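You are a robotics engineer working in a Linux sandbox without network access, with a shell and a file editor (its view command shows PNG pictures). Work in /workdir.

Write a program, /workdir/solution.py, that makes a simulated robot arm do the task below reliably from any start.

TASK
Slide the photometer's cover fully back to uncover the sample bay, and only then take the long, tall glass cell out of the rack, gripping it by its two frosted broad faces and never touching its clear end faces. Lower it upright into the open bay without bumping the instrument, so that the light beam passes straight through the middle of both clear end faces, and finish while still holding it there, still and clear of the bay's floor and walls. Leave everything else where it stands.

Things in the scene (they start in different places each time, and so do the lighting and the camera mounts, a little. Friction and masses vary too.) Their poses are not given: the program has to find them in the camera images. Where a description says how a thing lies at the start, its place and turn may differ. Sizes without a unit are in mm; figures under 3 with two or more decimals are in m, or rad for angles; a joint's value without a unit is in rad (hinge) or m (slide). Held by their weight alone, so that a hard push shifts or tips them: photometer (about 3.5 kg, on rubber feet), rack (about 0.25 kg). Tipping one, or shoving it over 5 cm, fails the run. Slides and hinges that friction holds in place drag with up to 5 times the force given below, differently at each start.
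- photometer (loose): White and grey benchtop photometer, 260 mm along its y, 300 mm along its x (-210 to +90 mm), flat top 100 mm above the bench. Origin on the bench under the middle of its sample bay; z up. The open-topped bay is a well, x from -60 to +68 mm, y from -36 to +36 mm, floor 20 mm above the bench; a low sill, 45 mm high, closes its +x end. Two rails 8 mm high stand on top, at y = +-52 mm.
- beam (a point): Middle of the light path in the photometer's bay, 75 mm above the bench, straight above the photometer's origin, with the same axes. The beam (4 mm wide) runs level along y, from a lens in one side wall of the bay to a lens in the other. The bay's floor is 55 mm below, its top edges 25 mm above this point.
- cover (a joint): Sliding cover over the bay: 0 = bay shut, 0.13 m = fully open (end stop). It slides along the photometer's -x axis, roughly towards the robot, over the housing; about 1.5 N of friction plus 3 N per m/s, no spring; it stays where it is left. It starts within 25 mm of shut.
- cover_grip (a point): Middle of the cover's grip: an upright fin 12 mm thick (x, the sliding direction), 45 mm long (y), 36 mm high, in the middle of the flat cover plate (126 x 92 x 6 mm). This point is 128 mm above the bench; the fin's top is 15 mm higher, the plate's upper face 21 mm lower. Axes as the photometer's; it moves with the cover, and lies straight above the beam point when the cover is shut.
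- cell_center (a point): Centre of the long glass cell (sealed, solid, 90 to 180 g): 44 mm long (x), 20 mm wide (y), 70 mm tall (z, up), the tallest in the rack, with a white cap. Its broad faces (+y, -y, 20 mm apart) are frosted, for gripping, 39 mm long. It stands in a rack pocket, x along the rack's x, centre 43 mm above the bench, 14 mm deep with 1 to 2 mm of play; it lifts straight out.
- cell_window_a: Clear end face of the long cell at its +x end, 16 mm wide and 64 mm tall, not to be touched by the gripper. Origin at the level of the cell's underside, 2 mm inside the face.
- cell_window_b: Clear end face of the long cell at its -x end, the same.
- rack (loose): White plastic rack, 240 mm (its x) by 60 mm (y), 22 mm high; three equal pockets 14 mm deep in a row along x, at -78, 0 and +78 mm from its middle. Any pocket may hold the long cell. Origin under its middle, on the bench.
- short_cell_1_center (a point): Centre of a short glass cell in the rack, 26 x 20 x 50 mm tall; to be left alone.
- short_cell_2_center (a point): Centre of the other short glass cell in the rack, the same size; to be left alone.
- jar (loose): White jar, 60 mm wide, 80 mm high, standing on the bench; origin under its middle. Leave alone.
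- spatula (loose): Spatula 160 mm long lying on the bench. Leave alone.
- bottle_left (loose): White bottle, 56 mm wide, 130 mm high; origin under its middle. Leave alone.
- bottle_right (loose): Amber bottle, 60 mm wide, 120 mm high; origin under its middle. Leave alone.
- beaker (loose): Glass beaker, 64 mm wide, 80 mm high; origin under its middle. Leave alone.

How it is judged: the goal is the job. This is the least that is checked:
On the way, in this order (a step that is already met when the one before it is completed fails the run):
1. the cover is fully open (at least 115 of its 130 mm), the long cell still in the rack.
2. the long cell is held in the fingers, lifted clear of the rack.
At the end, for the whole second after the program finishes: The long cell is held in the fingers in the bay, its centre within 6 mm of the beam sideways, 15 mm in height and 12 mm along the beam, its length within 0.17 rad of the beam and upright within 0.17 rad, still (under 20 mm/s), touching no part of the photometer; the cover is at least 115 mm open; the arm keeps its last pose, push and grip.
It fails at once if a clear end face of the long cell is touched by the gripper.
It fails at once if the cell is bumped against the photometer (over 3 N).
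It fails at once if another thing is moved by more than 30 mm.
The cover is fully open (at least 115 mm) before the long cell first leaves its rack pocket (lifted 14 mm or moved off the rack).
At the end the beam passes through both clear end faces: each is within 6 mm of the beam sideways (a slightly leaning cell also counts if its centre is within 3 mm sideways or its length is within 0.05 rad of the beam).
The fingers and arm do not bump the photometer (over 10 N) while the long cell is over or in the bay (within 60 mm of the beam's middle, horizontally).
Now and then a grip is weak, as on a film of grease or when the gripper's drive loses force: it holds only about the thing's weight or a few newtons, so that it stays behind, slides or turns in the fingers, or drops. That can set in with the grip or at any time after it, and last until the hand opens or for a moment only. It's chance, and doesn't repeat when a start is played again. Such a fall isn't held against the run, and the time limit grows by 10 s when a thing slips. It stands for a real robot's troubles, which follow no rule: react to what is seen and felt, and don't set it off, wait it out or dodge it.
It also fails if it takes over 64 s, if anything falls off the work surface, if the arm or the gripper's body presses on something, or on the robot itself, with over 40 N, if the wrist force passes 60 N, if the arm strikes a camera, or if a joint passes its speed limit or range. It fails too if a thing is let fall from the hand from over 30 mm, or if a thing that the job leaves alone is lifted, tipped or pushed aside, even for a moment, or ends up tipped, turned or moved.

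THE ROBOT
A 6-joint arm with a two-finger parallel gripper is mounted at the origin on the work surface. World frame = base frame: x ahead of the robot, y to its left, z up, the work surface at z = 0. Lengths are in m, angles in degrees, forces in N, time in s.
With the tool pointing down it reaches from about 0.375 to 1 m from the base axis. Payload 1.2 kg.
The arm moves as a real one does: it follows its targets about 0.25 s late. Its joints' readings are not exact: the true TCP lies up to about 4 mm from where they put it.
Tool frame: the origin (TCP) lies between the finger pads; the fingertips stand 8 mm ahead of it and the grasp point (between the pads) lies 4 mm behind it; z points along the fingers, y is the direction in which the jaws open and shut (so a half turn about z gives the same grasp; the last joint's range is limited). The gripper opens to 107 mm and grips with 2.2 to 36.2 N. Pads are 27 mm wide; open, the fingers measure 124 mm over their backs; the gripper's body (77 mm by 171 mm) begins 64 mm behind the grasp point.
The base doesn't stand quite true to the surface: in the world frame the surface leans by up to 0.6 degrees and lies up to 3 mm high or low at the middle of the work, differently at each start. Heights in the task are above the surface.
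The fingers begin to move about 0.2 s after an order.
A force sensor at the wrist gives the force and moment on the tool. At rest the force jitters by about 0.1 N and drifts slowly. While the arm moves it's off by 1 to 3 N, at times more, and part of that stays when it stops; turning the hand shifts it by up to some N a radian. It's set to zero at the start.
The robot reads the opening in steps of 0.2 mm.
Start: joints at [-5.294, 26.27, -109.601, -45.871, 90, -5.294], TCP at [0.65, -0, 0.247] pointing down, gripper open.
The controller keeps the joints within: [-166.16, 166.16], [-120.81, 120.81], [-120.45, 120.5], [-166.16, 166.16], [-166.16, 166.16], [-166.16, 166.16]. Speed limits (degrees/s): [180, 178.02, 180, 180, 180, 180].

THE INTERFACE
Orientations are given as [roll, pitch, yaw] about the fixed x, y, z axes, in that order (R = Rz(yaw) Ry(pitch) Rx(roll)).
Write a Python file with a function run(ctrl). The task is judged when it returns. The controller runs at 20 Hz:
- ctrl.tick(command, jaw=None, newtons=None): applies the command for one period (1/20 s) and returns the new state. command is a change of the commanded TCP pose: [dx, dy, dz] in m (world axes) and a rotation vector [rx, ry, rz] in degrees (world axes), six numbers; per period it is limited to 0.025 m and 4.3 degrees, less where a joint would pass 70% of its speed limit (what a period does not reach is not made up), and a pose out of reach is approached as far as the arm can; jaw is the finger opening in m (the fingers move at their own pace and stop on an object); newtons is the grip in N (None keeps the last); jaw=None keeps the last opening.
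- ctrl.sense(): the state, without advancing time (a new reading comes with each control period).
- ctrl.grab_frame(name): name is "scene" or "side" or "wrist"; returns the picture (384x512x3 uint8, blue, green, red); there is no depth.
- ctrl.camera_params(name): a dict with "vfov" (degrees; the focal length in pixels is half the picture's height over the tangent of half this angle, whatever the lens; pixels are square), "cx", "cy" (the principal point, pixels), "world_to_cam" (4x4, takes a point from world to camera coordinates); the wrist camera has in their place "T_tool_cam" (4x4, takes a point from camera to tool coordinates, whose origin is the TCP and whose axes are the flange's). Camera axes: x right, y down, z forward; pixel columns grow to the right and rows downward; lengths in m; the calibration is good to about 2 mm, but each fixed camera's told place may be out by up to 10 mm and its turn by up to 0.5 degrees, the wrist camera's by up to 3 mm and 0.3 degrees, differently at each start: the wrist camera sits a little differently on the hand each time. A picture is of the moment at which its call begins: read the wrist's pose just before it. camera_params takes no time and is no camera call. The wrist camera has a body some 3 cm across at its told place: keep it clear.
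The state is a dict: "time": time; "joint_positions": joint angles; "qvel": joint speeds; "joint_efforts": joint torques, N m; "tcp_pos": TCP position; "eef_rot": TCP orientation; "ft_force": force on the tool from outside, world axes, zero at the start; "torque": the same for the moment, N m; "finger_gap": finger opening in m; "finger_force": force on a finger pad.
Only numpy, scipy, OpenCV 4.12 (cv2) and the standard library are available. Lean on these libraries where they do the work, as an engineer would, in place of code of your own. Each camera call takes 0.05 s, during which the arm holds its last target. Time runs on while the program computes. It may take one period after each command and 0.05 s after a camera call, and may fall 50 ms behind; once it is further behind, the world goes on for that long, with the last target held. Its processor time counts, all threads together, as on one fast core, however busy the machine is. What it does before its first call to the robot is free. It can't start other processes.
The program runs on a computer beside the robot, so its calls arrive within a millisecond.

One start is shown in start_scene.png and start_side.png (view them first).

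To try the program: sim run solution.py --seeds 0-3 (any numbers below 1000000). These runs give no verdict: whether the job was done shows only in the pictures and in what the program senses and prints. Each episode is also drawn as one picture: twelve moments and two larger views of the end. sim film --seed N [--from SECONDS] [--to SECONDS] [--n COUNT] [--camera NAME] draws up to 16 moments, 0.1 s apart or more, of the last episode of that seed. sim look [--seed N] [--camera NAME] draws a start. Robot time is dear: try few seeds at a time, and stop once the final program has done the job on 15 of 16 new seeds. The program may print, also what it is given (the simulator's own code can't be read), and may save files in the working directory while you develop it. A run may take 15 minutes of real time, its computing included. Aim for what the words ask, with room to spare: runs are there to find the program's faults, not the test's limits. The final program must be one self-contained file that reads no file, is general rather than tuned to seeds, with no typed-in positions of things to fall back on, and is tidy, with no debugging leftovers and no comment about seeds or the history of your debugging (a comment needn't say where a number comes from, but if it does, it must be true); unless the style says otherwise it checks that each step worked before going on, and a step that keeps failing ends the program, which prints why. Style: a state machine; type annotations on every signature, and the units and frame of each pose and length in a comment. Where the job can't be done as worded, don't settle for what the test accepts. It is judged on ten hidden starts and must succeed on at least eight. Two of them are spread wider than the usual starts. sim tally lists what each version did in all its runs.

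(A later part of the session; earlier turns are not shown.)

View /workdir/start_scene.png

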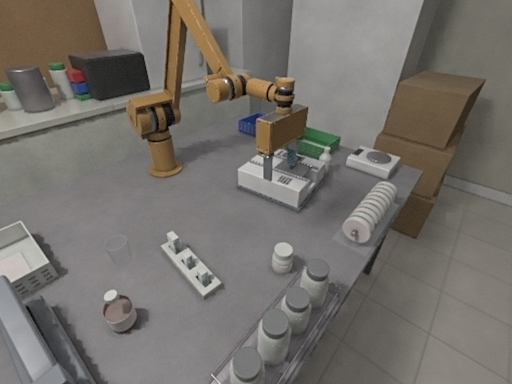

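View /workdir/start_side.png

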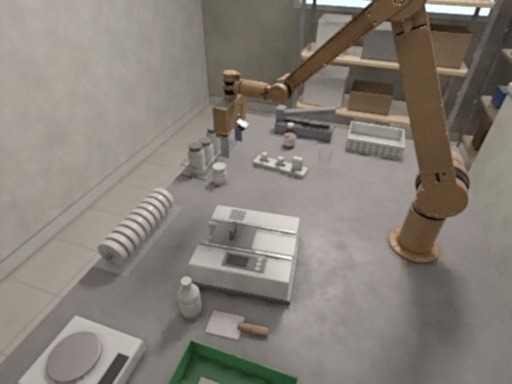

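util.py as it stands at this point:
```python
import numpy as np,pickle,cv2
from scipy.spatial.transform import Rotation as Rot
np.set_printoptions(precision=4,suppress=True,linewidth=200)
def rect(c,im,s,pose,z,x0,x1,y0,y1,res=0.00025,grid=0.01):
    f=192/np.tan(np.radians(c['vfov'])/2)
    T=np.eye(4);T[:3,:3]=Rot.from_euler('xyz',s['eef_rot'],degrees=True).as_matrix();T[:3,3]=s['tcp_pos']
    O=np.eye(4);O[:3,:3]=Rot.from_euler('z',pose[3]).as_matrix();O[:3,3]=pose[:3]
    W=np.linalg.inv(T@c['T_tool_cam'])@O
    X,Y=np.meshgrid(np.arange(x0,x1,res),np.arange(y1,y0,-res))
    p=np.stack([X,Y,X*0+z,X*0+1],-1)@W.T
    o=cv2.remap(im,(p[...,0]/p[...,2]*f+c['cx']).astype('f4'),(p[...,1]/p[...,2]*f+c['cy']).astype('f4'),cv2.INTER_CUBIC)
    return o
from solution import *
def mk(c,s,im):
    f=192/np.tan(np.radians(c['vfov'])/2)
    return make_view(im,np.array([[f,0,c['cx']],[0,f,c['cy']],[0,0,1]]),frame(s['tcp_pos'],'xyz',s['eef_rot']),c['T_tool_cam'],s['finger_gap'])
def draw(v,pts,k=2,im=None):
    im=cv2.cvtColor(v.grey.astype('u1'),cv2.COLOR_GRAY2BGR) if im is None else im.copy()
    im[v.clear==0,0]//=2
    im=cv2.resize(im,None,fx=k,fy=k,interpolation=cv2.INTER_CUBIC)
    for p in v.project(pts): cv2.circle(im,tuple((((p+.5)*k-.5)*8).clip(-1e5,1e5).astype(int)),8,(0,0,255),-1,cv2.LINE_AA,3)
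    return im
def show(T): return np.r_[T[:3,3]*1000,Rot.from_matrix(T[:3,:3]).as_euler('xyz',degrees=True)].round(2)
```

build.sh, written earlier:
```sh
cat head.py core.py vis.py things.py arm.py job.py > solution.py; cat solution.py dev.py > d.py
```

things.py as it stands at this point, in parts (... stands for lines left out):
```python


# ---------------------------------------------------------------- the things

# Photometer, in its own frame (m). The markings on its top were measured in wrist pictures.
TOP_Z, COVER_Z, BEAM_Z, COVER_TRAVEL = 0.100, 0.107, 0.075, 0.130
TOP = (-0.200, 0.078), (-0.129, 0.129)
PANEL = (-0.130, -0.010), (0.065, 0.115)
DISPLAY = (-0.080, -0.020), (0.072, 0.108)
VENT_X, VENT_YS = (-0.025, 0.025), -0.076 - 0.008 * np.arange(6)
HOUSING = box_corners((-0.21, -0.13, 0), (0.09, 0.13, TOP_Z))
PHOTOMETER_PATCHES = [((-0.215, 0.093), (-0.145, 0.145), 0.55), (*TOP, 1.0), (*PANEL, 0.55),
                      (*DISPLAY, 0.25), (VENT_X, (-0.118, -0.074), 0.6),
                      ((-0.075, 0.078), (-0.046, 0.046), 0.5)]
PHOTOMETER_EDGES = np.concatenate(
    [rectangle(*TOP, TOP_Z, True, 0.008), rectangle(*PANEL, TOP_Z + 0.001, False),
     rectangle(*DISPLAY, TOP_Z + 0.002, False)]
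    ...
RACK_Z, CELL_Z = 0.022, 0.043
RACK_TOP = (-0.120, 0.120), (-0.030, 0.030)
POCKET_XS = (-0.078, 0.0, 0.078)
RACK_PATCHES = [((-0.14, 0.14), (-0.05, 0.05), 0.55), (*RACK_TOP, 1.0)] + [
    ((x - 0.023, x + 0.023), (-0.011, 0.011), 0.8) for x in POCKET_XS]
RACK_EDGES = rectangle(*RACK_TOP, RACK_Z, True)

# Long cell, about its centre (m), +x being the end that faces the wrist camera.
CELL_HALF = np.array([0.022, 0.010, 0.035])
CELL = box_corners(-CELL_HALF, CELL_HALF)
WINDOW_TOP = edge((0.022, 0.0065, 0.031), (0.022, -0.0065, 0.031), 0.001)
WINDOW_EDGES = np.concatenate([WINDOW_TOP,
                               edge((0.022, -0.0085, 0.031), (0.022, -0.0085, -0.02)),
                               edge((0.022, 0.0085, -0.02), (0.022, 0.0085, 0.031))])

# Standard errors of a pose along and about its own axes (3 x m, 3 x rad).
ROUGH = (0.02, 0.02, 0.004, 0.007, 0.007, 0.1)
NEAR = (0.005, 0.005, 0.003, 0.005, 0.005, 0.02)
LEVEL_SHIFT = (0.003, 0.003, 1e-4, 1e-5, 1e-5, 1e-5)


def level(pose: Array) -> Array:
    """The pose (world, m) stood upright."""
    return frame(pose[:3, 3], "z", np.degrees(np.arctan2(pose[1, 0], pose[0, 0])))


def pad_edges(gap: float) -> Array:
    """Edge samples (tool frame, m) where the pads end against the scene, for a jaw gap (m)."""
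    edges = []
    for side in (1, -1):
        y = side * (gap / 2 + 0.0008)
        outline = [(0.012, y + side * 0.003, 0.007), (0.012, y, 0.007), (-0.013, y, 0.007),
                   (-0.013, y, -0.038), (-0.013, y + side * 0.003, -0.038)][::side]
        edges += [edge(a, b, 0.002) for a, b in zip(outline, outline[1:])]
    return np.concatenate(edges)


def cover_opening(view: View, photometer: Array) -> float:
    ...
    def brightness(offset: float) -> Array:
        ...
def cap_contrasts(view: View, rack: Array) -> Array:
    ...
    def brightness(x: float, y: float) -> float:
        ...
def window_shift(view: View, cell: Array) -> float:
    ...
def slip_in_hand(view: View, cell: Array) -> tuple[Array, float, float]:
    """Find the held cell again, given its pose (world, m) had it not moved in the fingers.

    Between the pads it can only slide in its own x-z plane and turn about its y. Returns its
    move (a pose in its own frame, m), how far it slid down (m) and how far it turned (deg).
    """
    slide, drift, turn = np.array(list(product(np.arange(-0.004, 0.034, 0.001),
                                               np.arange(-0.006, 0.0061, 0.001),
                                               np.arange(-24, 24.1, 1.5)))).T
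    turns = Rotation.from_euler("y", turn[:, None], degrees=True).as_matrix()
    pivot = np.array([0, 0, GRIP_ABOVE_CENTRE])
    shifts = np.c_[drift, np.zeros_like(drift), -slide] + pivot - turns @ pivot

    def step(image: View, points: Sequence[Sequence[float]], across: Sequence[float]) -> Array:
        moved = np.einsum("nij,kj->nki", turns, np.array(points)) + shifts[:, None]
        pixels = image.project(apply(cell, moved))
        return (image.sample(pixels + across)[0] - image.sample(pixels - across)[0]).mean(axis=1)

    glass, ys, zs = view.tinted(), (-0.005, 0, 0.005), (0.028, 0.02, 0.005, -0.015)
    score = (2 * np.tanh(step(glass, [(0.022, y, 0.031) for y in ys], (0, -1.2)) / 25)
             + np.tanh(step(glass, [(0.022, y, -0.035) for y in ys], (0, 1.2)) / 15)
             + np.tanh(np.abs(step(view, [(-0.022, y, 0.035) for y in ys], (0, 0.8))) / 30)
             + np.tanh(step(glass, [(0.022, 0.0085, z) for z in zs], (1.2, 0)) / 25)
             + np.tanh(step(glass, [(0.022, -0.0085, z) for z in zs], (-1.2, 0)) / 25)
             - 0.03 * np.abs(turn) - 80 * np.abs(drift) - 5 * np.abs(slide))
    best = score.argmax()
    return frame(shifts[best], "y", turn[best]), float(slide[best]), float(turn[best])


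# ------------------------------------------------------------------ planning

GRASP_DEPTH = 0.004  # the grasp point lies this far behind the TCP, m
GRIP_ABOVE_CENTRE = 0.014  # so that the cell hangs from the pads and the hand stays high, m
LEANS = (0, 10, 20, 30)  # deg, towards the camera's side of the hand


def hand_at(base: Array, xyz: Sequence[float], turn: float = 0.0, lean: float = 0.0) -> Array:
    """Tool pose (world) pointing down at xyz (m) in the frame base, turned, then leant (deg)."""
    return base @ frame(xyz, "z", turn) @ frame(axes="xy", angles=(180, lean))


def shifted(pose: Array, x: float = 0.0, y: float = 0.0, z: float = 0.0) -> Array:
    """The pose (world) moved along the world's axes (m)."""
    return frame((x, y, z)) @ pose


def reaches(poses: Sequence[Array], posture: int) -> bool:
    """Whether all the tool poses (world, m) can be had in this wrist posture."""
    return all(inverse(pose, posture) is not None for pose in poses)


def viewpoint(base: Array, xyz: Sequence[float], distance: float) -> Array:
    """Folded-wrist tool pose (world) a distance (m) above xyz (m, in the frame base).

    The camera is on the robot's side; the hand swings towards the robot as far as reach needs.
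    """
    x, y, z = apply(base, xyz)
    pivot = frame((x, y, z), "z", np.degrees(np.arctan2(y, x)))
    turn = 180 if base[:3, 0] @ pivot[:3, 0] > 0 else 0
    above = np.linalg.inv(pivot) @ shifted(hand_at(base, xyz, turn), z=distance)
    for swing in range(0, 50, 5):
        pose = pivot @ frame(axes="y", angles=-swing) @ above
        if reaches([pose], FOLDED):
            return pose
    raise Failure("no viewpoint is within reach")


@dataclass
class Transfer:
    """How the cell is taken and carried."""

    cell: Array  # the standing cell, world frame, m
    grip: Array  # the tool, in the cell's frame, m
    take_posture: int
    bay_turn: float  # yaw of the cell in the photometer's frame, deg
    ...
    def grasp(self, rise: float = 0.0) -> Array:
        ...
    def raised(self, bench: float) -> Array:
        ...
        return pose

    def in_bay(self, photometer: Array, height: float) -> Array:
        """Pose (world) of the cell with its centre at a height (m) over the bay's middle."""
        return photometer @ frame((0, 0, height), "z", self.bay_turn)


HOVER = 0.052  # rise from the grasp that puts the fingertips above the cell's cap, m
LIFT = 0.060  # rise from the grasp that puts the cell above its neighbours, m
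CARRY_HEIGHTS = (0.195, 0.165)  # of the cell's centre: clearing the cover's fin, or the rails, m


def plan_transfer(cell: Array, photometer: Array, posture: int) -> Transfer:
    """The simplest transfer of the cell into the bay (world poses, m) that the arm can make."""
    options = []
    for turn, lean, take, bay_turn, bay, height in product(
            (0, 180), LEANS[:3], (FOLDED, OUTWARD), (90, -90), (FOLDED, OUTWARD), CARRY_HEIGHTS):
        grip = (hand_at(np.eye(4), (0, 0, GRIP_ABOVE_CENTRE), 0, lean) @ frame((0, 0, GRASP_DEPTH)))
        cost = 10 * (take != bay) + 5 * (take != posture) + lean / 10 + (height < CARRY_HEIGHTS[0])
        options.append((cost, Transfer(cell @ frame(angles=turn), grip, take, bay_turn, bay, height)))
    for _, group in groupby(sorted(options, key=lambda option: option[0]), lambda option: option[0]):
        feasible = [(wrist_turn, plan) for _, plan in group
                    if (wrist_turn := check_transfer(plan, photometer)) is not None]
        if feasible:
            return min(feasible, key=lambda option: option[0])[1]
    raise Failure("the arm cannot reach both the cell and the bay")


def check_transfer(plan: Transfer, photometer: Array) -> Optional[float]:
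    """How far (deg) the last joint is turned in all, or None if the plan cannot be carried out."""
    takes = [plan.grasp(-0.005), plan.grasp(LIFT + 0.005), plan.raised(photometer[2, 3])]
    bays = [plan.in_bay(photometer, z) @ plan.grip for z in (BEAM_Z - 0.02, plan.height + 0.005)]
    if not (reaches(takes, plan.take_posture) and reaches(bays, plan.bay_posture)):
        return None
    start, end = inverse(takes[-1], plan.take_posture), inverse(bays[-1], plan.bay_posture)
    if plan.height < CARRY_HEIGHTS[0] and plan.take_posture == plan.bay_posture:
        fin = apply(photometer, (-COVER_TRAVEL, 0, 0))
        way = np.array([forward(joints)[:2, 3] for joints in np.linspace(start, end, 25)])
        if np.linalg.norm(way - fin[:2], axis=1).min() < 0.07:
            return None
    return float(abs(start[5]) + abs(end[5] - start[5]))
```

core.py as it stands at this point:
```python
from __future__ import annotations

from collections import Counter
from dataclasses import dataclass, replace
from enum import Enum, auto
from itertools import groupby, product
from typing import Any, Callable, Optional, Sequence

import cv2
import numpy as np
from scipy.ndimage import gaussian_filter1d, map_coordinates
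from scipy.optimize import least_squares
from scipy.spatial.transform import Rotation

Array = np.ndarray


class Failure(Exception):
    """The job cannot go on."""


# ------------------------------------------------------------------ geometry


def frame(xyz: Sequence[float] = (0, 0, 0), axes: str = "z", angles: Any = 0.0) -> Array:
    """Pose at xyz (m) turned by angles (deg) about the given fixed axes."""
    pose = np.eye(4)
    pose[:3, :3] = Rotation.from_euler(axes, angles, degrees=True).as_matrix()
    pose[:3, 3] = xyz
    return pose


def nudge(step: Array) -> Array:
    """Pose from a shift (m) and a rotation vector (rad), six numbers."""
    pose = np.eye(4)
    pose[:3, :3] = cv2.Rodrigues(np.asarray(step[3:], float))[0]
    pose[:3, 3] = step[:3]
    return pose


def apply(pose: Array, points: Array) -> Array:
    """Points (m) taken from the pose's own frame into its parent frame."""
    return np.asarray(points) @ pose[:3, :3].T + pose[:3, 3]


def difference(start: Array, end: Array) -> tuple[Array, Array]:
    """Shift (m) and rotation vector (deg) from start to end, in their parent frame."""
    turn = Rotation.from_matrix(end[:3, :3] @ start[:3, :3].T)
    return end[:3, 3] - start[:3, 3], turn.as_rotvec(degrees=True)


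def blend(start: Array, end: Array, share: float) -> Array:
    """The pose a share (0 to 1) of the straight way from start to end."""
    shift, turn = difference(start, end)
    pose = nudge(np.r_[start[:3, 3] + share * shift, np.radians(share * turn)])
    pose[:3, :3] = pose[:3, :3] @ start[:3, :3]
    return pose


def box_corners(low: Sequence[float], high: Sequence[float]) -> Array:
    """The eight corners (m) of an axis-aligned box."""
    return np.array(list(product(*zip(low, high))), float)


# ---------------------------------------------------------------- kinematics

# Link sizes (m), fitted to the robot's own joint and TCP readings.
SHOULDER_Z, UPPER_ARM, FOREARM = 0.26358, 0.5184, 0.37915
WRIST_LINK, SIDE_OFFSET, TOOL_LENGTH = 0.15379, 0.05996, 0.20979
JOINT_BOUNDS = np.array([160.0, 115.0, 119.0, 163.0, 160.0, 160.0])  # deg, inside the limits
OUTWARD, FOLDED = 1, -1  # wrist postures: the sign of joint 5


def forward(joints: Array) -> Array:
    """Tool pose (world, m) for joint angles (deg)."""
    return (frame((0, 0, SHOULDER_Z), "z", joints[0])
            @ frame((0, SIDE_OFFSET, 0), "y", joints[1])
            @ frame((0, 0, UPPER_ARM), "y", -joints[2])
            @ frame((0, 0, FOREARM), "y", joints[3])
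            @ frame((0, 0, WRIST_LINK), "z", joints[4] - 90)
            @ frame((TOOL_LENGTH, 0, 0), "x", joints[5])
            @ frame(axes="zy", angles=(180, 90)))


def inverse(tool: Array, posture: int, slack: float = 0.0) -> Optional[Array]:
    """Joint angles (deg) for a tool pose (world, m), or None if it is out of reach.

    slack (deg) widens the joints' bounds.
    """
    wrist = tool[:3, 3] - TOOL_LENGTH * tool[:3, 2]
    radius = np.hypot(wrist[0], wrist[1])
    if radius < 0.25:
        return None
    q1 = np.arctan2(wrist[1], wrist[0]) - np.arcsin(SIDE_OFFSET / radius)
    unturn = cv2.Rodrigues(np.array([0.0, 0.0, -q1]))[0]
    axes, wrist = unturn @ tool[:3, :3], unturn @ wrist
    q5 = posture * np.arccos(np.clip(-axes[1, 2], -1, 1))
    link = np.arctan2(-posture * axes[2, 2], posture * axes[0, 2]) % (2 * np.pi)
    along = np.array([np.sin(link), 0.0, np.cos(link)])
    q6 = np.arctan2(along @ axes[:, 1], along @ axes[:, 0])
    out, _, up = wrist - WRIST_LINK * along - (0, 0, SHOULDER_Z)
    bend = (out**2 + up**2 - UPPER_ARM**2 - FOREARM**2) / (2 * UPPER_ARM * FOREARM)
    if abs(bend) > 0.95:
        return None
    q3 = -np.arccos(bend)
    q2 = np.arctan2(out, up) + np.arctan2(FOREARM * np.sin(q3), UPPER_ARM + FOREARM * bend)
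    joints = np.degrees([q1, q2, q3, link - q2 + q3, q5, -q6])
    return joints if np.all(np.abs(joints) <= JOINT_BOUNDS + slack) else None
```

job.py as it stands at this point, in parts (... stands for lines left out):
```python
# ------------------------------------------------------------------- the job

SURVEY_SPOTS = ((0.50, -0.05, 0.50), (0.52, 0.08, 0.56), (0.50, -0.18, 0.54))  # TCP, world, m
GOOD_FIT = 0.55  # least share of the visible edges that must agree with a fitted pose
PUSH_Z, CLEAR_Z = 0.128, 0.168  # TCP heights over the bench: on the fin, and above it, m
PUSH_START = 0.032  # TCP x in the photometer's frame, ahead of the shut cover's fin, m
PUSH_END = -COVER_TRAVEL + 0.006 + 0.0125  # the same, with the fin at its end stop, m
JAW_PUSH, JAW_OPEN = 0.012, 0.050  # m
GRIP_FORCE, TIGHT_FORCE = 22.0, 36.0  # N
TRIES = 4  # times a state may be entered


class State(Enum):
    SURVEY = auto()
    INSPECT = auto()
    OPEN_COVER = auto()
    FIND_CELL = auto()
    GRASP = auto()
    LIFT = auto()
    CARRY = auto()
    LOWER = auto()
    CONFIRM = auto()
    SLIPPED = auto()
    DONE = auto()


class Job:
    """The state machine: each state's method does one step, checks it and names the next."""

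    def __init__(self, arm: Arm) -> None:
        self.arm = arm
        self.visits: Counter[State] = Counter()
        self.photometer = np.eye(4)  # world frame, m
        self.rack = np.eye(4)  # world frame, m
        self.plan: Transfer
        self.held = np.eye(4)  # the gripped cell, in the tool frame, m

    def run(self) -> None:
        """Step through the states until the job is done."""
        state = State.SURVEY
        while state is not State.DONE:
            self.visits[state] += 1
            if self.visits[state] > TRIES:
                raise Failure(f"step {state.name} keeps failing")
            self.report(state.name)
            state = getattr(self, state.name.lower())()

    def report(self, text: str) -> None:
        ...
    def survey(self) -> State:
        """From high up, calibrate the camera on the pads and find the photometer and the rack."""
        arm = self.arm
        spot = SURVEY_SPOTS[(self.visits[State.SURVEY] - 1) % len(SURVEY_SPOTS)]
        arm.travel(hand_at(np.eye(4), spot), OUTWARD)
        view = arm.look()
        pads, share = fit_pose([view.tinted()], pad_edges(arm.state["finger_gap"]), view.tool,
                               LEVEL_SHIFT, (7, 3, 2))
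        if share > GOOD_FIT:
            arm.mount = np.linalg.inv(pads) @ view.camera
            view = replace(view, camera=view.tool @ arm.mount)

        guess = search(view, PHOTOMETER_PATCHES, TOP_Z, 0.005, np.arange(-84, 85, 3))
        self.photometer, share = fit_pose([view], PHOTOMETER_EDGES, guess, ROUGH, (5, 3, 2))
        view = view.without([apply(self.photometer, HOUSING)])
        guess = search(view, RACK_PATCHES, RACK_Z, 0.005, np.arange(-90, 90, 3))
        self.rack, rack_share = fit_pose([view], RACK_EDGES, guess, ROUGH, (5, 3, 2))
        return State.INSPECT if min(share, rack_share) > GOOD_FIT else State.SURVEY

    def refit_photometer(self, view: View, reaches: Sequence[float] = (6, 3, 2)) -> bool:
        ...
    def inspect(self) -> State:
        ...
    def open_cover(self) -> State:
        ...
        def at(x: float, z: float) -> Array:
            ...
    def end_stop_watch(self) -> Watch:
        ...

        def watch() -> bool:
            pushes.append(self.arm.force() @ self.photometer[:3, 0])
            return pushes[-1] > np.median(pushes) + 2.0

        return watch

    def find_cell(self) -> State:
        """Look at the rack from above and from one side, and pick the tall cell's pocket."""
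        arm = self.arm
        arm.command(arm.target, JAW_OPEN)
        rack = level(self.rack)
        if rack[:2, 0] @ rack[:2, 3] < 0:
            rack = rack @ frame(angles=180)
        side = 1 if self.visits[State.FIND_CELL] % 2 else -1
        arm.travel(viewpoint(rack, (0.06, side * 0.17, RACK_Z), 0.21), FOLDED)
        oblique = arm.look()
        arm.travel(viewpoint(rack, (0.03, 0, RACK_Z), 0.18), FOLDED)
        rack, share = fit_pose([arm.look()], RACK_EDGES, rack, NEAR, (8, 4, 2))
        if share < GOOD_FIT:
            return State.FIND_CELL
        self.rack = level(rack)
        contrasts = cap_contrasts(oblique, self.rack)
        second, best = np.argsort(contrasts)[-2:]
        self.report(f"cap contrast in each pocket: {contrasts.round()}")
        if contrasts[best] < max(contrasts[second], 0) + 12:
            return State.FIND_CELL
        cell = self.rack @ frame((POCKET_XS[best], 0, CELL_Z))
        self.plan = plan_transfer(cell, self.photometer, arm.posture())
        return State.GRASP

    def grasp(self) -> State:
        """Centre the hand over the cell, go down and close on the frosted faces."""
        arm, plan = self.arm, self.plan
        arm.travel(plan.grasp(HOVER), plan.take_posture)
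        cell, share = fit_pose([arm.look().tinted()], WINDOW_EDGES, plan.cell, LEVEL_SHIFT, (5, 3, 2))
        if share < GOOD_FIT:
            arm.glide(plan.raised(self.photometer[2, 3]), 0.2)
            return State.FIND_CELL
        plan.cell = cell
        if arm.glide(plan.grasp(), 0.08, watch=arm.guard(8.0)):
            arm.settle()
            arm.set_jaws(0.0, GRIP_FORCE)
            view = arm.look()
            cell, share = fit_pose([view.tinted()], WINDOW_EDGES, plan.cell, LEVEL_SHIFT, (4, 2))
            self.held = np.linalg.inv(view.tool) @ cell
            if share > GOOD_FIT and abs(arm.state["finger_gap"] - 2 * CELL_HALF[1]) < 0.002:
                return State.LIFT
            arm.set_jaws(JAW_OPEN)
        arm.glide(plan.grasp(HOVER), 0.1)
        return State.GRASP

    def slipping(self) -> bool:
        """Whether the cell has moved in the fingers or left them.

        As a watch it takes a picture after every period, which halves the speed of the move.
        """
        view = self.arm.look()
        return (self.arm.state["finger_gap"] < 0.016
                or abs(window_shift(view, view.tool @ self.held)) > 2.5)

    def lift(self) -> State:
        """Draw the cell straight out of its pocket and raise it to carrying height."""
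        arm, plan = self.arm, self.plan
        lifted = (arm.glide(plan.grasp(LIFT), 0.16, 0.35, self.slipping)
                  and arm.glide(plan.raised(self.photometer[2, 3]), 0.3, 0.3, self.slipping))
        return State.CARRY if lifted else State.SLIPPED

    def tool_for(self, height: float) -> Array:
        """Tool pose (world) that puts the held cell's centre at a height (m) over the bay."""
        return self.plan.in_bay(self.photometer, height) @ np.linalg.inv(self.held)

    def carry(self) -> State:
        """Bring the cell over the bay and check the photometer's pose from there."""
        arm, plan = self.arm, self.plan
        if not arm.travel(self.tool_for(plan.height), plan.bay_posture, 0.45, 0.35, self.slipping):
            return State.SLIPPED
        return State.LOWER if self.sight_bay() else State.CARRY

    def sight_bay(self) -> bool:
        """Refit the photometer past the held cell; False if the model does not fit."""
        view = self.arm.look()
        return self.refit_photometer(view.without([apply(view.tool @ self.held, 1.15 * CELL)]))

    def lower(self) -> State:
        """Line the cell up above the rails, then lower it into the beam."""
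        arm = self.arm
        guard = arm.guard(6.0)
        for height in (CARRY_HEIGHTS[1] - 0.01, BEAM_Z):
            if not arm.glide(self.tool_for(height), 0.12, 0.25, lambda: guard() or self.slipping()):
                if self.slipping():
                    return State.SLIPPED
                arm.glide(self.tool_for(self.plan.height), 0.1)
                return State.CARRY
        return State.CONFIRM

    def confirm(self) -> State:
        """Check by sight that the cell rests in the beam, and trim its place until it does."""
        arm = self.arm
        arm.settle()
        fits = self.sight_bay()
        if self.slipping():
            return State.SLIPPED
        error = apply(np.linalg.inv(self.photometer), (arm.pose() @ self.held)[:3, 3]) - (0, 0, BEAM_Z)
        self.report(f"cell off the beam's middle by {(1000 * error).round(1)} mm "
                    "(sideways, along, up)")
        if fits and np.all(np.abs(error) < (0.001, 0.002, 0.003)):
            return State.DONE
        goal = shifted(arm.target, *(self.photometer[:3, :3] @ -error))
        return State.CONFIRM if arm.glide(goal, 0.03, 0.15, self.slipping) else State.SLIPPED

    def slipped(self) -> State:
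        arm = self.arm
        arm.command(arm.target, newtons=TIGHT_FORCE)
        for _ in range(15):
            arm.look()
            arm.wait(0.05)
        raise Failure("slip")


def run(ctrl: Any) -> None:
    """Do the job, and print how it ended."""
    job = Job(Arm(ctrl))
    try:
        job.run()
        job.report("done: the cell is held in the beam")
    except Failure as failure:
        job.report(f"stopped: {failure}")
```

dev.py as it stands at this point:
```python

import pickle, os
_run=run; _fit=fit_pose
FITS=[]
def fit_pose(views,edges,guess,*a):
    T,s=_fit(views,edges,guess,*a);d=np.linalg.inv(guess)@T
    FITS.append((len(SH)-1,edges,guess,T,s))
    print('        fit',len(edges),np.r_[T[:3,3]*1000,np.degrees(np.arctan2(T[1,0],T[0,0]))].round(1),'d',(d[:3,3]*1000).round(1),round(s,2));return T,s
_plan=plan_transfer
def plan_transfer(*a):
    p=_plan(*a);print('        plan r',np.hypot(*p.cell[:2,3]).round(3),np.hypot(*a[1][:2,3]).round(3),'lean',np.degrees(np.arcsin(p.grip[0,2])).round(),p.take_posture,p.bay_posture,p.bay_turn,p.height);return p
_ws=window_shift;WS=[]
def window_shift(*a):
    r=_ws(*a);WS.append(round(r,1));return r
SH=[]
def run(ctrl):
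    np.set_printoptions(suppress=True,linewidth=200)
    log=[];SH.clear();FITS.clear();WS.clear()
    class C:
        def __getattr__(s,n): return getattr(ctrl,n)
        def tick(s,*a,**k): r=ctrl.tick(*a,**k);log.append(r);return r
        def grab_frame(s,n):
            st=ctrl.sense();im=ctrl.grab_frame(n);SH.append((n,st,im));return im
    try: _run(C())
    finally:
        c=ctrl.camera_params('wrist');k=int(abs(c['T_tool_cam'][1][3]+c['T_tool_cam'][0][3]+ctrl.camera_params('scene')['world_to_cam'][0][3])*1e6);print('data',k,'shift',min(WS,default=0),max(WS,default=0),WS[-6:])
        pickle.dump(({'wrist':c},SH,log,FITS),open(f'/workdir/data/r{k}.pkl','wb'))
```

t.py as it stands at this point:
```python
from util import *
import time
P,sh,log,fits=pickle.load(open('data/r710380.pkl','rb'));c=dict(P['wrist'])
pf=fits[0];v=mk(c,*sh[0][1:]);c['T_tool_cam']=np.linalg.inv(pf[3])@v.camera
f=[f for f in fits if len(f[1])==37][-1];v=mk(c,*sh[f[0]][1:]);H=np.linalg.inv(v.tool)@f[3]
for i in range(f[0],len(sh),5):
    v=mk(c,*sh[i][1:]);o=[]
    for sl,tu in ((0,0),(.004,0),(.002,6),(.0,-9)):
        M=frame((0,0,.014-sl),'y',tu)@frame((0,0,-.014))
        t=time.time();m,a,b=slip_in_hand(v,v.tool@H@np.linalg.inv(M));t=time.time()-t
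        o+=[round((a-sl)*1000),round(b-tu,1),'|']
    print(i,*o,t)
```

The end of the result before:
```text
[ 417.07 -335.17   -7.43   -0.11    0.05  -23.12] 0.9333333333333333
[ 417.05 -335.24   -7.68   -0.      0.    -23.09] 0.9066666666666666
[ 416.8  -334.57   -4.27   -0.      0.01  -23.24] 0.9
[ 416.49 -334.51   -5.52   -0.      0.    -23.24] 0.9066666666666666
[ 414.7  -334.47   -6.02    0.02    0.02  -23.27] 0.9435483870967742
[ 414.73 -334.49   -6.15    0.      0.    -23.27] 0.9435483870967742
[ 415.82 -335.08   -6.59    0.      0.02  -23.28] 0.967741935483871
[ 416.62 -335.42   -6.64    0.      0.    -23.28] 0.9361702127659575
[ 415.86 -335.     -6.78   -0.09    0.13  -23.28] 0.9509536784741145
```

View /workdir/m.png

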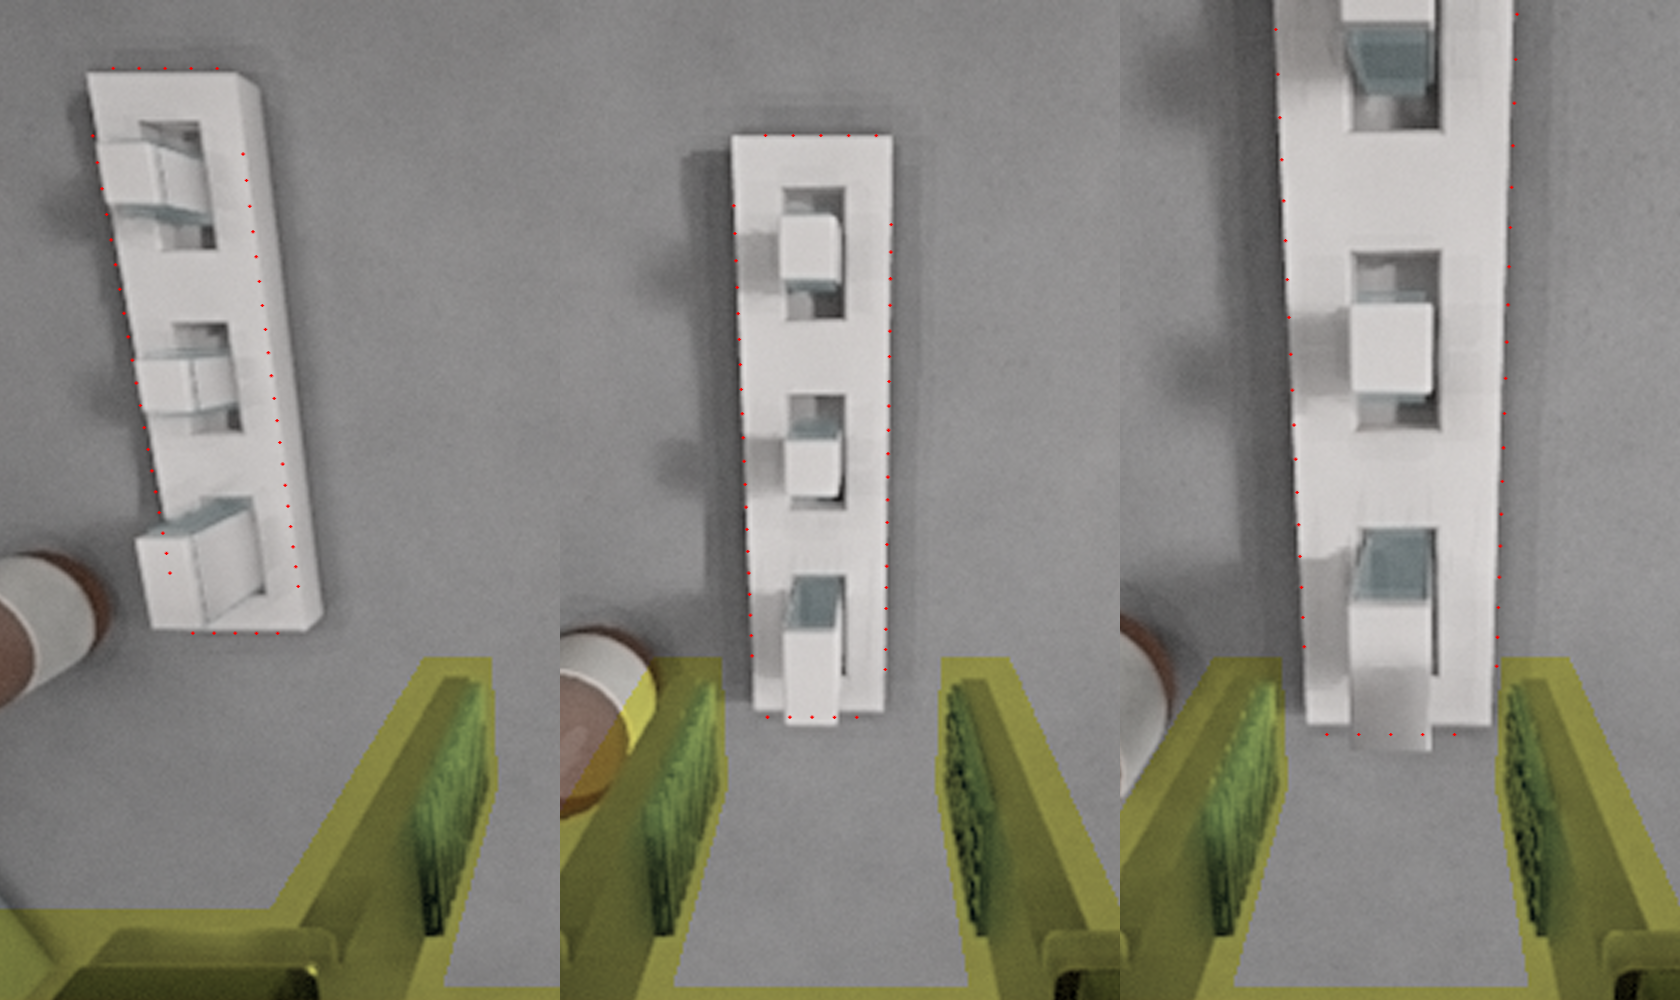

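```bash
cd /workdir; python3 - <<'E'
s=open('things.py').read()
s=s.replace("WINDOW_TOP = edge((0.022, 0.0065, 0.031), (0.022, -0.0065, 0.031), 0.001)","CAP_X, CAP_FOOT_Z = 0.0195, 0.0295\nWINDOW_TOP = edge((CAP_X, 0.0065, CAP_FOOT_Z), (CAP_X, -0.0065, CAP_FOOT_Z), 0.001)")
s=s.replace("-0.0085, 0.031)","-0.0085, 0.029)").replace("0.0085, 0.031)","0.0085, 0.029)")
s=s.replace("[(0.022, y, 0.031) for y in ys]","[(CAP_X, y, CAP_FOOT_Z) for y in ys]").replace("[(-0.022, y, 0.035) for y in ys]","[(-CAP_X, y, 0.035) for y in ys]")
s=s.replace("(0.028, 0.02, 0.005, -0.015)","(0.025, 0.01, -0.015)").replace("np.arange(-0.006, 0.0061, 0.001)","np.arange(-0.004, 0.0041, 0.002)")
s=s.replace("GRIP_ABOVE_CENTRE = 0.014  # so that the cell hangs from the pads and the hand stays high, m\n","")
s=s.replace("CAP_X, CAP_FOOT_Z =","GRIP_ABOVE_CENTRE = 0.014  # so that the cell hangs from the pads and the hand stays high\nCAP_X, CAP_FOOT_Z =")
s=s.replace("TOP_Z, COVER_Z, BEAM_Z, COVER_TRAVEL = 0.100, 0.107, 0.075, 0.130","FLOOR_Z, BEAM_Z, TOP_Z, COVER_Z, COVER_TRAVEL = 0.020, 0.075, 0.100, 0.107, 0.130\nBAY = (-0.060, 0.068), (-0.036, 0.036)")
s=s.replace('''def pad_edges''','''def distance_to(area: tuple, base: Array, point: Array) -> float:
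    """Level distance (m) of a world point from an area: x and y ranges (m) in the frame base."""
    local = apply(np.linalg.inv(base), point)[:2]
    return float(np.linalg.norm(local - np.clip(local, *np.transpose(area))))


def pad_edges''')
i=s.index('@dataclass\nclass Transfer')
s=s[:i]+'''HOVER = 0.052  # rise from the grasp that puts the fingertips above the cell's cap, m
LIFT = 0.060  # rise that puts the cell above its neighbours in the rack, m
EASY_RADIUS = 0.62  # the folded wrist reaches this far from the base at carrying height, m
# Where the cell's centre starts down into the bay (photometer frame, m). The first clears the
# cover's fin; the others clear only the rails, but the folded wrist reaches them further out.
ENTRIES = ((0.0, 0.0, 0.195), (0.0, 0.0, 0.165), (-0.022, 0.0, 0.165))


@dataclass
class Transfer:
    """How the cell is taken and carried."""

    cell: Array  # the standing cell, world frame, m
    grip: Array  # the tool, in the cell's frame, m
    take_posture: int
    bay_turn: float  # yaw of the cell in the photometer's frame, deg
    bay_posture: int
    entry: tuple[float, float, float]  # one of ENTRIES

    def grasp(self, rise: float = 0.0) -> Array:
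        """Tool pose (world) on the standing cell, or straight above it by rise (m)."""
        return shifted(self.cell @ self.grip, z=rise)

    def raised(self, photometer: Array) -> Array:
        """Pose (world, m) of the cell lifted to carrying height."""
        pose = self.cell.copy()
        pose[2, 3] = max(photometer[2, 3] + self.entry[2], pose[2, 3] + LIFT)
        if self.take_posture == FOLDED:
            pose[:2, 3] *= min(1.0, EASY_RADIUS / np.hypot(*pose[:2, 3]))
        return pose

    def in_bay(self, photometer: Array, xyz: Sequence[float]) -> Array:
        """Pose (world) of the cell, turned along the beam, at xyz (photometer frame, m)."""
        return photometer @ frame(xyz, "z", self.bay_turn)


def wrist_turning(plan: Transfer, photometer: Array) -> float:
    """How far (deg) the plan turns the last joint; infinite if it cannot be carried out."""
    takes = [plan.grasp(-0.005), plan.grasp(LIFT), plan.raised(photometer) @ plan.grip]
    bays = [plan.in_bay(photometer, xyz) @ plan.grip
            for xyz in ((0, 0, BEAM_Z - 0.02), (0, 0, BEAM_Z + 0.01), plan.entry)]
    if not (reachable(takes, plan.take_posture) and reachable(bays, plan.bay_posture)):
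        return np.inf
    start, end = inverse(takes[-1], plan.take_posture), inverse(bays[-1], plan.bay_posture)
    if plan.entry != ENTRIES[0] and plan.take_posture == plan.bay_posture:
        fin = apply(photometer, (-COVER_TRAVEL, 0, 0))
        way = np.array([forward(joints)[:2, 3] for joints in np.linspace(start, end, 25)])
        if np.linalg.norm(way - fin[:2], axis=1).min() < 0.07:
            return np.inf
    return float(abs(start[5]) + abs(end[5] - start[5]))


def plan_transfer(cell: Array, photometer: Array, posture: int) -> Transfer:
    """The simplest transfer of the cell into the bay (world poses, m) from the wrist's posture."""
    plans = defaultdict(list)
    for lean, take, bay, entry in product(LEANS[:3], POSTURES, POSTURES, ENTRIES):
        grip = hand_at(np.eye(4), (0, 0, GRIP_ABOVE_CENTRE), 0, lean) @ frame((0, 0, GRASP_DEPTH))
        cost = 10 * (take != bay) + 5 * (take != posture) + lean / 10 + ENTRIES.index(entry)
        plans[cost] += [Transfer(cell @ frame(angles=turn), grip, take, bay_turn, bay, entry)
                        for turn, bay_turn in product((0, 180), (90, -90))]
    for cost in sorted(plans):
        turnings = [wrist_turning(plan, photometer) for plan in plans[cost]]
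        if min(turnings) < np.inf:
            return plans[cost][int(np.argmin(turnings))]
    raise Failure("the arm cannot reach both the cell and the bay")


def free_spots(view: View, photometer: Array, rack: Array) -> list[Array]:
    """Poses (world, m) on the bench, x towards the robot, with nothing seen around them."""
    smooth = cv2.GaussianBlur(view.grey, (0, 0), 0.8)
    edges = replace(view, grey=cv2.morphologyEx(smooth, cv2.MORPH_GRADIENT, np.ones((3, 3))))
    around = np.array([(x, y, 0) for x, y in product(np.arange(-0.075, 0.076, 0.003), repeat=2)
                       if np.hypot(x, y) < 0.075])
    spots = []
    for bearing, radius in product(range(-48, 49, 4), np.arange(0.38, 0.73, 0.03)):
        spot = frame(angles=bearing) @ frame((radius, 0, rack[2, 3]), "z", 180)
        if min(distance_to(TOP, photometer, spot[:3, 3]),
               distance_to(RACK_TOP, rack, spot[:3, 3])) > 0.08:
            contrast, clear = edges.sample(view.project(apply(spot, around)))
            if clear.all():
                spots.append((contrast.max(), spot))
    plainest = min((contrast for contrast, _ in spots), default=0)
    return [spot for contrast, spot in spots if contrast < plainest + 4]
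'''
s=s.replace("def reaches(","def reachable(").replace("if reaches(","if reachable(")
open('things.py','w').write(s)

s=open('core.py').read()
s=s.replace("import Counter","import Counter, defaultdict").replace("groupby, ","").replace("163.0","164.0")
s=s.replace("OUTWARD, FOLDED = 1, -1  # wrist postures: the sign of joint 5","POSTURES = FOLDED, OUTWARD = -1, 1  # of the wrist: the sign of joint 5")
open('core.py','w').write(s)

s=open('job.py').read()
s=s.replace("if reaches(","if reachable(")
s=s.replace("TRIES = 4  # times a state may be entered","""HOLDING_GAP = 0.016  # with less between the pads (m) the cell is gone
SLIP_PIXELS = 2.5  # about 3 mm of sliding or 3 degrees of turning
MAX_SLIDE, MAX_TURN = 0.014, 5.0  # m, deg: a grip that has slipped further is taken afresh
TRIES = 5  # times a state may be entered""")
s=s.replace("    SLIPPED = auto()\n","    SLIPPED = auto()\n    SET_DOWN = auto()\n    LET_GO = auto()\n")
s=s.replace('''        self.plan: Transfer
        self.held = np.eye(4)  # the gripped cell, in the tool frame, m
''','''        self.overview: View
        self.plan: Transfer
        self.gripped = np.eye(4)  # the cell when the jaws closed on it, tool frame, m
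        self.held = np.eye(4)  # the cell as last seen between the jaws, tool frame, m
        self.slips = 0  # in the present grip
        self.interrupted = State.LIFT  # the step during which the cell slipped
''')
s=s.replace('''            state = getattr(self, state.name.lower())()
''','''            following = getattr(self, state.name.lower())()
            if following is State.SLIPPED:
                self.interrupted = state
            state = following
''')
s=s.replace('''        guess = search(view, PHOTOMETER''','''        self.overview = view
        guess = search(view, PHOTOMETER''').replace("arm.mount)\n\n        self.overview = view\n","arm.mount)\n        self.overview = view\n\n")
s=s.replace("return State.INSPECT if min(share, rack_share) > GOOD_FIT else State.SURVEY","# From here the rack's white side can pass for its top, so less is asked of its fit.\n        return State.INSPECT if share > GOOD_FIT and rack_share > GOOD_FIT / 2 else State.SURVEY")
i=s.index('    def find_cell');j=s.index('def run(ctrl')
s=s[:i]+'''    def find_cell(self) -> State:
        """Look at the rack from one side and from above, and pick the tall cell's pocket."""
        arm = self.arm
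        arm.command(arm.target, JAW_OPEN)
        rack = level(self.rack)
        side = 1 if self.visits[State.FIND_CELL] % 2 else -1
        outward = np.sign(rack[:2, 0] @ rack[:2, 3])
        views = []
        for x, y, distance in ((0.06, side * 0.17, 0.21), (0.03, 0.0, 0.18)):
            arm.travel(viewpoint(rack, (outward * x, outward * y, RACK_Z), distance), FOLDED)
            views.append(arm.look().without([apply(self.photometer, HOUSING)]))
        oblique, above = views
        yaws = np.degrees(np.arctan2(rack[1, 0], rack[0, 0])) + np.arange(-9, 10, 3)
        guess = search(above, RACK_PATCHES, RACK_Z, 0.004, yaws)
        rack, share = fit_pose([above], RACK_EDGES, guess, ROUGH, (8, 4, 2))
        if share < GOOD_FIT:
            return State.FIND_CELL
        contrasts = cap_contrasts(oblique, rack)
        second, best = np.argsort(contrasts)[-2:]
        self.report(f"cap contrast in each pocket: {contrasts.round()}")
        if contrasts[best] < max(contrasts[second], 0) + 12:
            return State.FIND_CELL

        pocket = frame((POCKET_XS[best], 0, CELL_Z))
        views = [view.without([apply(rack @ pocket, CELL)]) for view in views]
        self.rack = level(fit_pose(views, RACK_EDGES, level(rack), NEAR, (4, 2))[0])
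        self.plan = plan_transfer(self.rack @ pocket, self.photometer, arm.posture())
        return State.GRASP

    def grasp(self) -> State:
        """Centre the hand over the standing cell, go down and close on the frosted faces."""
        arm, plan = self.arm, self.plan
        arm.travel(plan.grasp(HOVER), plan.take_posture)
        view = arm.look().tinted()
        cell, share = fit_pose([view], WINDOW_EDGES, plan.cell, LEVEL_SHIFT, (5, 3, 2))
        if share < GOOD_FIT:
            cell, share = fit_pose([view], WINDOW_EDGES, plan.cell, LEVEL_MOVE, (16, 8, 4, 2))
        if share < GOOD_FIT:
            self.report("the long cell is not seen standing under the hand")
            return State.GRASP
        plan.cell = cell
        if arm.glide(plan.grasp(), 0.08, watch=arm.guard(8.0)):
            arm.settle()
            arm.set_jaws(0.0, GRIP_FORCE)
            view = arm.look()
            cell, share = fit_pose([view.tinted()], WINDOW_EDGES, cell, LEVEL_SHIFT, (4, 2))
            if (share > GOOD_FIT and abs(arm.state["finger_gap"] - 2 * CELL_HALF[1]) < 0.002
                    and arm.state["finger_force"] > GRIP_FORCE / 2):
                self.gripped = self.held = np.linalg.inv(view.tool) @ cell
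                self.slips = 0
                plan.cell = arm.target @ self.held
                return State.CONFIRM if self.over_bay(plan.cell) else State.LIFT
            self.report("the grip is not sound")
            arm.set_jaws(JAW_OPEN)
        arm.glide(plan.grasp(HOVER), 0.1)
        return State.GRASP

    def over_bay(self, cell: Array) -> bool:
        """Whether the cell (world pose, m) is in or above the bay."""
        return distance_to(BAY, self.photometer, cell[:3, 3]) == 0

    def dropped(self) -> bool:
        """Whether the cell has left the fingers."""
        return self.arm.state["finger_gap"] < HOLDING_GAP

    def slipping(self) -> bool:
        """Whether the cell has moved in the fingers or left them.

        As a watch it takes a picture after every period, which halves the speed of the move.
        """
        view = self.arm.look()
        return self.dropped() or abs(window_shift(view, view.tool @ self.held)) > SLIP_PIXELS

    def tool_for(self, cell: Array) -> Array:
        """Tool pose (world, m) that gives the held cell this pose (world, m)."""
        return cell @ np.linalg.inv(self.held)

    def tool_in_bay(self, xyz: Sequence[float]) -> Array:
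        """Tool pose (world) that holds the cell along the beam at xyz (photometer frame, m)."""
        return self.tool_for(self.plan.in_bay(self.photometer, xyz))

    def lift(self) -> State:
        """Draw the cell straight up until it is free, then raise it to carrying height."""
        arm, plan = self.arm, self.plan
        free = self.tool_for(shifted(plan.cell, z=LIFT))
        if arm.target[2, 3] < free[2, 3] and not arm.glide(free, 0.16, 0.35, self.slipping):
            return State.SLIPPED
        raised = arm.glide(self.tool_for(plan.raised(self.photometer)), 0.3, 0.3, self.slipping)
        return State.CARRY if raised else State.SLIPPED

    def carry(self) -> State:
        """Bring the cell over the bay and check the photometer's pose from there."""
        arm, plan = self.arm, self.plan
        # A change of posture swings the room behind the glass, so only touch can be trusted.
        watch = self.slipping if plan.bay_posture == arm.posture() else self.dropped
        if not arm.travel(self.tool_in_bay(plan.entry), plan.bay_posture, 0.45, 0.35, watch):
            return State.SLIPPED
        return State.LOWER if self.sight_bay() else State.CARRY

    def sight_bay(self) -> bool:
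        """Refit the photometer past the held cell; False if the model does not fit."""
        view = self.arm.look()
        return self.refit_photometer(view.without([apply(view.tool @ self.held, 1.15 * CELL)]))

    def lower(self) -> State:
        """Line the cell up above the rails, then lower it upright into the beam."""
        arm = self.arm
        guard = arm.guard(6.0)
        for xyz in ((self.plan.entry[0], 0, ABOVE_RAILS), (0, 0, BEAM_Z)):
            goal = self.tool_in_bay(xyz)
            if goal[2, 3] < arm.target[2, 3] and not arm.glide(
                    goal, 0.12, 0.25, lambda: guard() or self.slipping()):
                if not guard():
                    return State.SLIPPED
                self.report("an unexpected force is felt")
                arm.glide(self.tool_in_bay(self.plan.entry), 0.1)
                return State.CARRY
        return State.CONFIRM

    def confirm(self) -> State:
        """Check by sight that the cell rests in the beam, and trim its place until it does."""
        arm = self.arm
        arm.settle()
        fits = self.sight_bay()
        if self.slipping():
            return State.SLIPPED
        cell = np.linalg.inv(self.photometer) @ arm.pose() @ self.held
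        error = cell[:3, 3] - (0, 0, BEAM_Z)
        skew = np.linalg.norm(difference(cell, frame(angles=self.plan.bay_turn))[1])
        self.report(f"cell off the beam's middle by {(1000 * error).round(1)} mm "
                    f"(sideways, along, up) and {skew:.1f} deg")
        if fits and skew < 1.0 and np.all(np.abs(error) < (0.0015, 0.002, 0.003)):
            return State.DONE
        goal = self.tool_in_bay((0, 0, BEAM_Z)) @ np.linalg.inv(arm.pose()) @ arm.target
        return State.CONFIRM if arm.glide(goal, 0.06, 0.2, self.slipping) else State.SLIPPED

    def standing_below(self, cell: Array) -> Array:
        """Pose (world, m) of the cell if it stood on whatever is below its pose (world, m)."""
        centre, standing = cell[:3, 3], level(cell)
        if distance_to(RACK_TOP, self.rack, centre) == 0:
            standing[2, 3] = self.rack[2, 3] + CELL_Z
        elif distance_to(TOP, self.photometer, centre) == 0:
            base = FLOOR_Z if self.over_bay(cell) else TOP_Z
            standing[2, 3] = self.photometer[2, 3] + base + CELL_HALF[2]
        else:
            standing[2, 3] = self.rack[2, 3] + CELL_HALF[2]
        return standing

    def slipped(self) -> State:
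        """Stop, grip harder, see where the cell is now, and go on or take it afresh."""
        arm = self.arm
        arm.command(arm.target, newtons=TIGHT_FORCE)
        arm.settle()
        view = arm.look()
        move, slide, turn = slip_in_hand(view, view.tool @ self.gripped)
        if self.dropped():
            self.report("the cell has left the fingers")
            return State.LET_GO
        self.report(f"the cell has slid {1000 * slide:.0f} mm and turned {turn:.0f} deg")
        before, self.held = self.held, self.gripped @ move
        self.slips += 1
        cell = view.tool @ self.held
        if cell[2, 3] - self.standing_below(cell)[2, 3] < 0.005:
            return State.LET_GO
        if self.slips > 2 or slide > MAX_SLIDE or abs(turn) > MAX_TURN:
            return State.SET_DOWN
        arm.glide(shifted(arm.target, z=((view.tool @ before) - cell)[2, 3]), 0.05)
        return self.interrupted

    def set_down(self) -> State:
        """Stand the cell on a free part of the bench, to take it afresh from there."""
        arm = self.arm
        cell, posture = arm.target @ self.held, arm.posture()
        height = self.photometer[2, 3] + ENTRIES[0][2]
        spots = [shifted(spot, z=CELL_HALF[2]) @ frame(angles=0 if posture == FOLDED else 180)
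                 for spot in free_spots(self.overview, self.photometer, self.rack)]
        spots = [spot for spot in spots if reachable(
            [self.tool_for(shifted(spot, z=z)) for z in (-0.01, height - spot[2, 3])], posture)]
        if not spots:
            raise Failure("there is no free place to set the cell down")
        spot = min(spots, key=lambda pose: np.linalg.norm(pose[:2, 3] - cell[:2, 3]))
        if (arm.glide(shifted(arm.target, z=height - cell[2, 3]), 0.1, watch=self.dropped)
                and arm.travel(self.tool_for(shifted(spot, z=height - spot[2, 3])), posture,
                               0.25, watch=self.dropped)
                and arm.glide(self.tool_for(shifted(spot, z=0.016)), 0.12, watch=self.dropped)):
            arm.settle()
            arm.glide(self.tool_for(shifted(spot, z=-0.016)), 0.012, 0.1, arm.guard(2.0))
            arm.command(arm.pose())
        return State.LET_GO

    def let_go(self) -> State:
        """Open the hand and prepare to take the cell from where it stands below."""
        arm = self.arm
        cell = self.standing_below(arm.pose() @ self.held)
        arm.set_jaws(JAW_OPEN)
        rise = (cell @ self.plan.grip)[2, 3] + HOVER - arm.target[2, 3]
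        arm.glide(shifted(arm.target, z=max(rise, 0.0)), 0.12)
        if self.over_bay(cell):
            self.plan = replace(self.plan, cell=cell, take_posture=self.plan.bay_posture)
        else:
            self.plan = plan_transfer(cell, self.photometer, arm.posture())
        return State.GRASP


'''+s[j:]
s=s.replace("JAW_PUSH, JAW_OPEN","ABOVE_RAILS = 0.158  # height of the cell's centre over the bench just before it enters the bay, m\nJAW_PUSH, JAW_OPEN",1)
open('job.py','w').write(s)
s=open('things.py').read()
s=s.replace("1e-5, 1e-5, 1e-5)\n","1e-5, 1e-5, 1e-5)\nLEVEL_MOVE = (0.015, 0.015, 1e-4, 1e-5, 1e-5, 0.1)\n",1)
open('things.py','w').write(s)
s=open('dev.py').read().replace("p.height","p.entry");open('dev.py','w').write(s)
E
sh build.sh
cat > t.py <<'E'
from util import *
import time
P,sh,log,fits=pickle.load(open('data/r710380.pkl','rb'));c=dict(P['wrist'])
pf=fits[0];v=mk(c,*sh[0][1:]);c['T_tool_cam']=np.linalg.inv(pf[3])@v.camera
f=[f for f in fits if len(f[1])==37][-1];v=mk(c,*sh[f[0]][1:]);C,q=fit_pose([v.tinted()],WINDOW_EDGES,shifted(f[3],z=-.003),LEVEL_SHIFT,(4,2));H=np.linalg.inv(v.tool)@C;print(show(H),q)
for i in range(f[0],len(sh),5):
    v=mk(c,*sh[i][1:]);o=[]
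    for sl,tu in ((0,0),(.004,0),(.002,6),(.0,-9),(.015,0)):
        M=frame((0,0,.014-sl),'y',tu)@frame((0,0,-.014))
        t=time.time();m,a,b=slip_in_hand(v,v.tool@H@np.linalg.inv(M));t=time.time()-t
        o+=[round((a-sl)*1000),round(b-tu,1),'|']
    print(i,*o,round(t,3))
v=mk(c,*sh[0][1:]);t=time.time();S=free_spots(v,fits[3][3],fits[6][3]);print(len(S),time.time()-t)
cv2.imwrite('m.png',draw(v,np.array([s[:3,3] for s in S])))
E
python3 t.py
```

View /workdir/m.png

```text
[   1.09    0.09   13.04 -180.     -0.      0.  ] 0.972972972972973
7 3 1.5 | 3 1.5 | 2 1.5 | 4 1.5 | 3 1.5 | 0.038
12 3 1.5 | 3 1.5 | 2 1.5 | 4 1.5 | 3 1.5 | 0.039
17 1 0.0 | 1 0.0 | 1 0.0 | 1 0.0 | 1 0.0 | 0.038
22 1 0.0 | 1 0.0 | 1 0.0 | 1 0.0 | 1 0.0 | 0.066
27 1 0.0 | 1 0.0 | 3 -1.5 | 1 0.0 | 1 0.0 | 0.064
32 1 0.0 | 1 0.0 | 1 -1.5 | 1 0.0 | 1 0.0 | 0.045
37 1 0.0 | 1 0.0 | 0 0.0 | 1 0.0 | 1 0.0 | 0.041
42 0 0.0 | 0 0.0 | 0 0.0 | 1 0.0 | 0 0.0 | 0.038
47 0 0.0 | 0 0.0 | 0 0.0 | 1 0.0 | 0 0.0 | 0.038
52 0 0.0 | 0 0.0 | 0 0.0 | 0 0.0 | 0 0.0 | 0.038
57 0 0.0 | 0 0.0 | 0 0.0 | 0 0.0 | 0 0.0 | 0.037
62 0 0.0 | 0 0.0 | 0 0.0 | 0 0.0 | 0 0.0 | 0.038
67 3 0.0 | 3 0.0 | 0 0.0 | 1 0.0 | 3 0.0 | 0.039
72 -3 0.0 | -6 1.5 | -5 1.5 | -4 1.5 | -6 1.5 | 0.037
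77 1 0.0 | 1 0.0 | 0 0.0 | 1 0.0 | 1 0.0 | 0.039
82 1 -1.5 | 1 -1.5 | 1 -1.5 | 1 -1.5 | 1 -1.5 | 0.038
87 1 -1.5 | 1 -1.5 | 1 -1.5 | 1 -1.5 | 1 -1.5 | 0.038
92 0 0.0 | 0 0.0 | 0 0.0 | 0 0.0 | 0 0.0 | 0.038
97 1 -1.5 | 1 -1.5 | 1 -1.5 | 1 0.0 | 1 -1.5 | 0.039
59 0.0785365104675293
```

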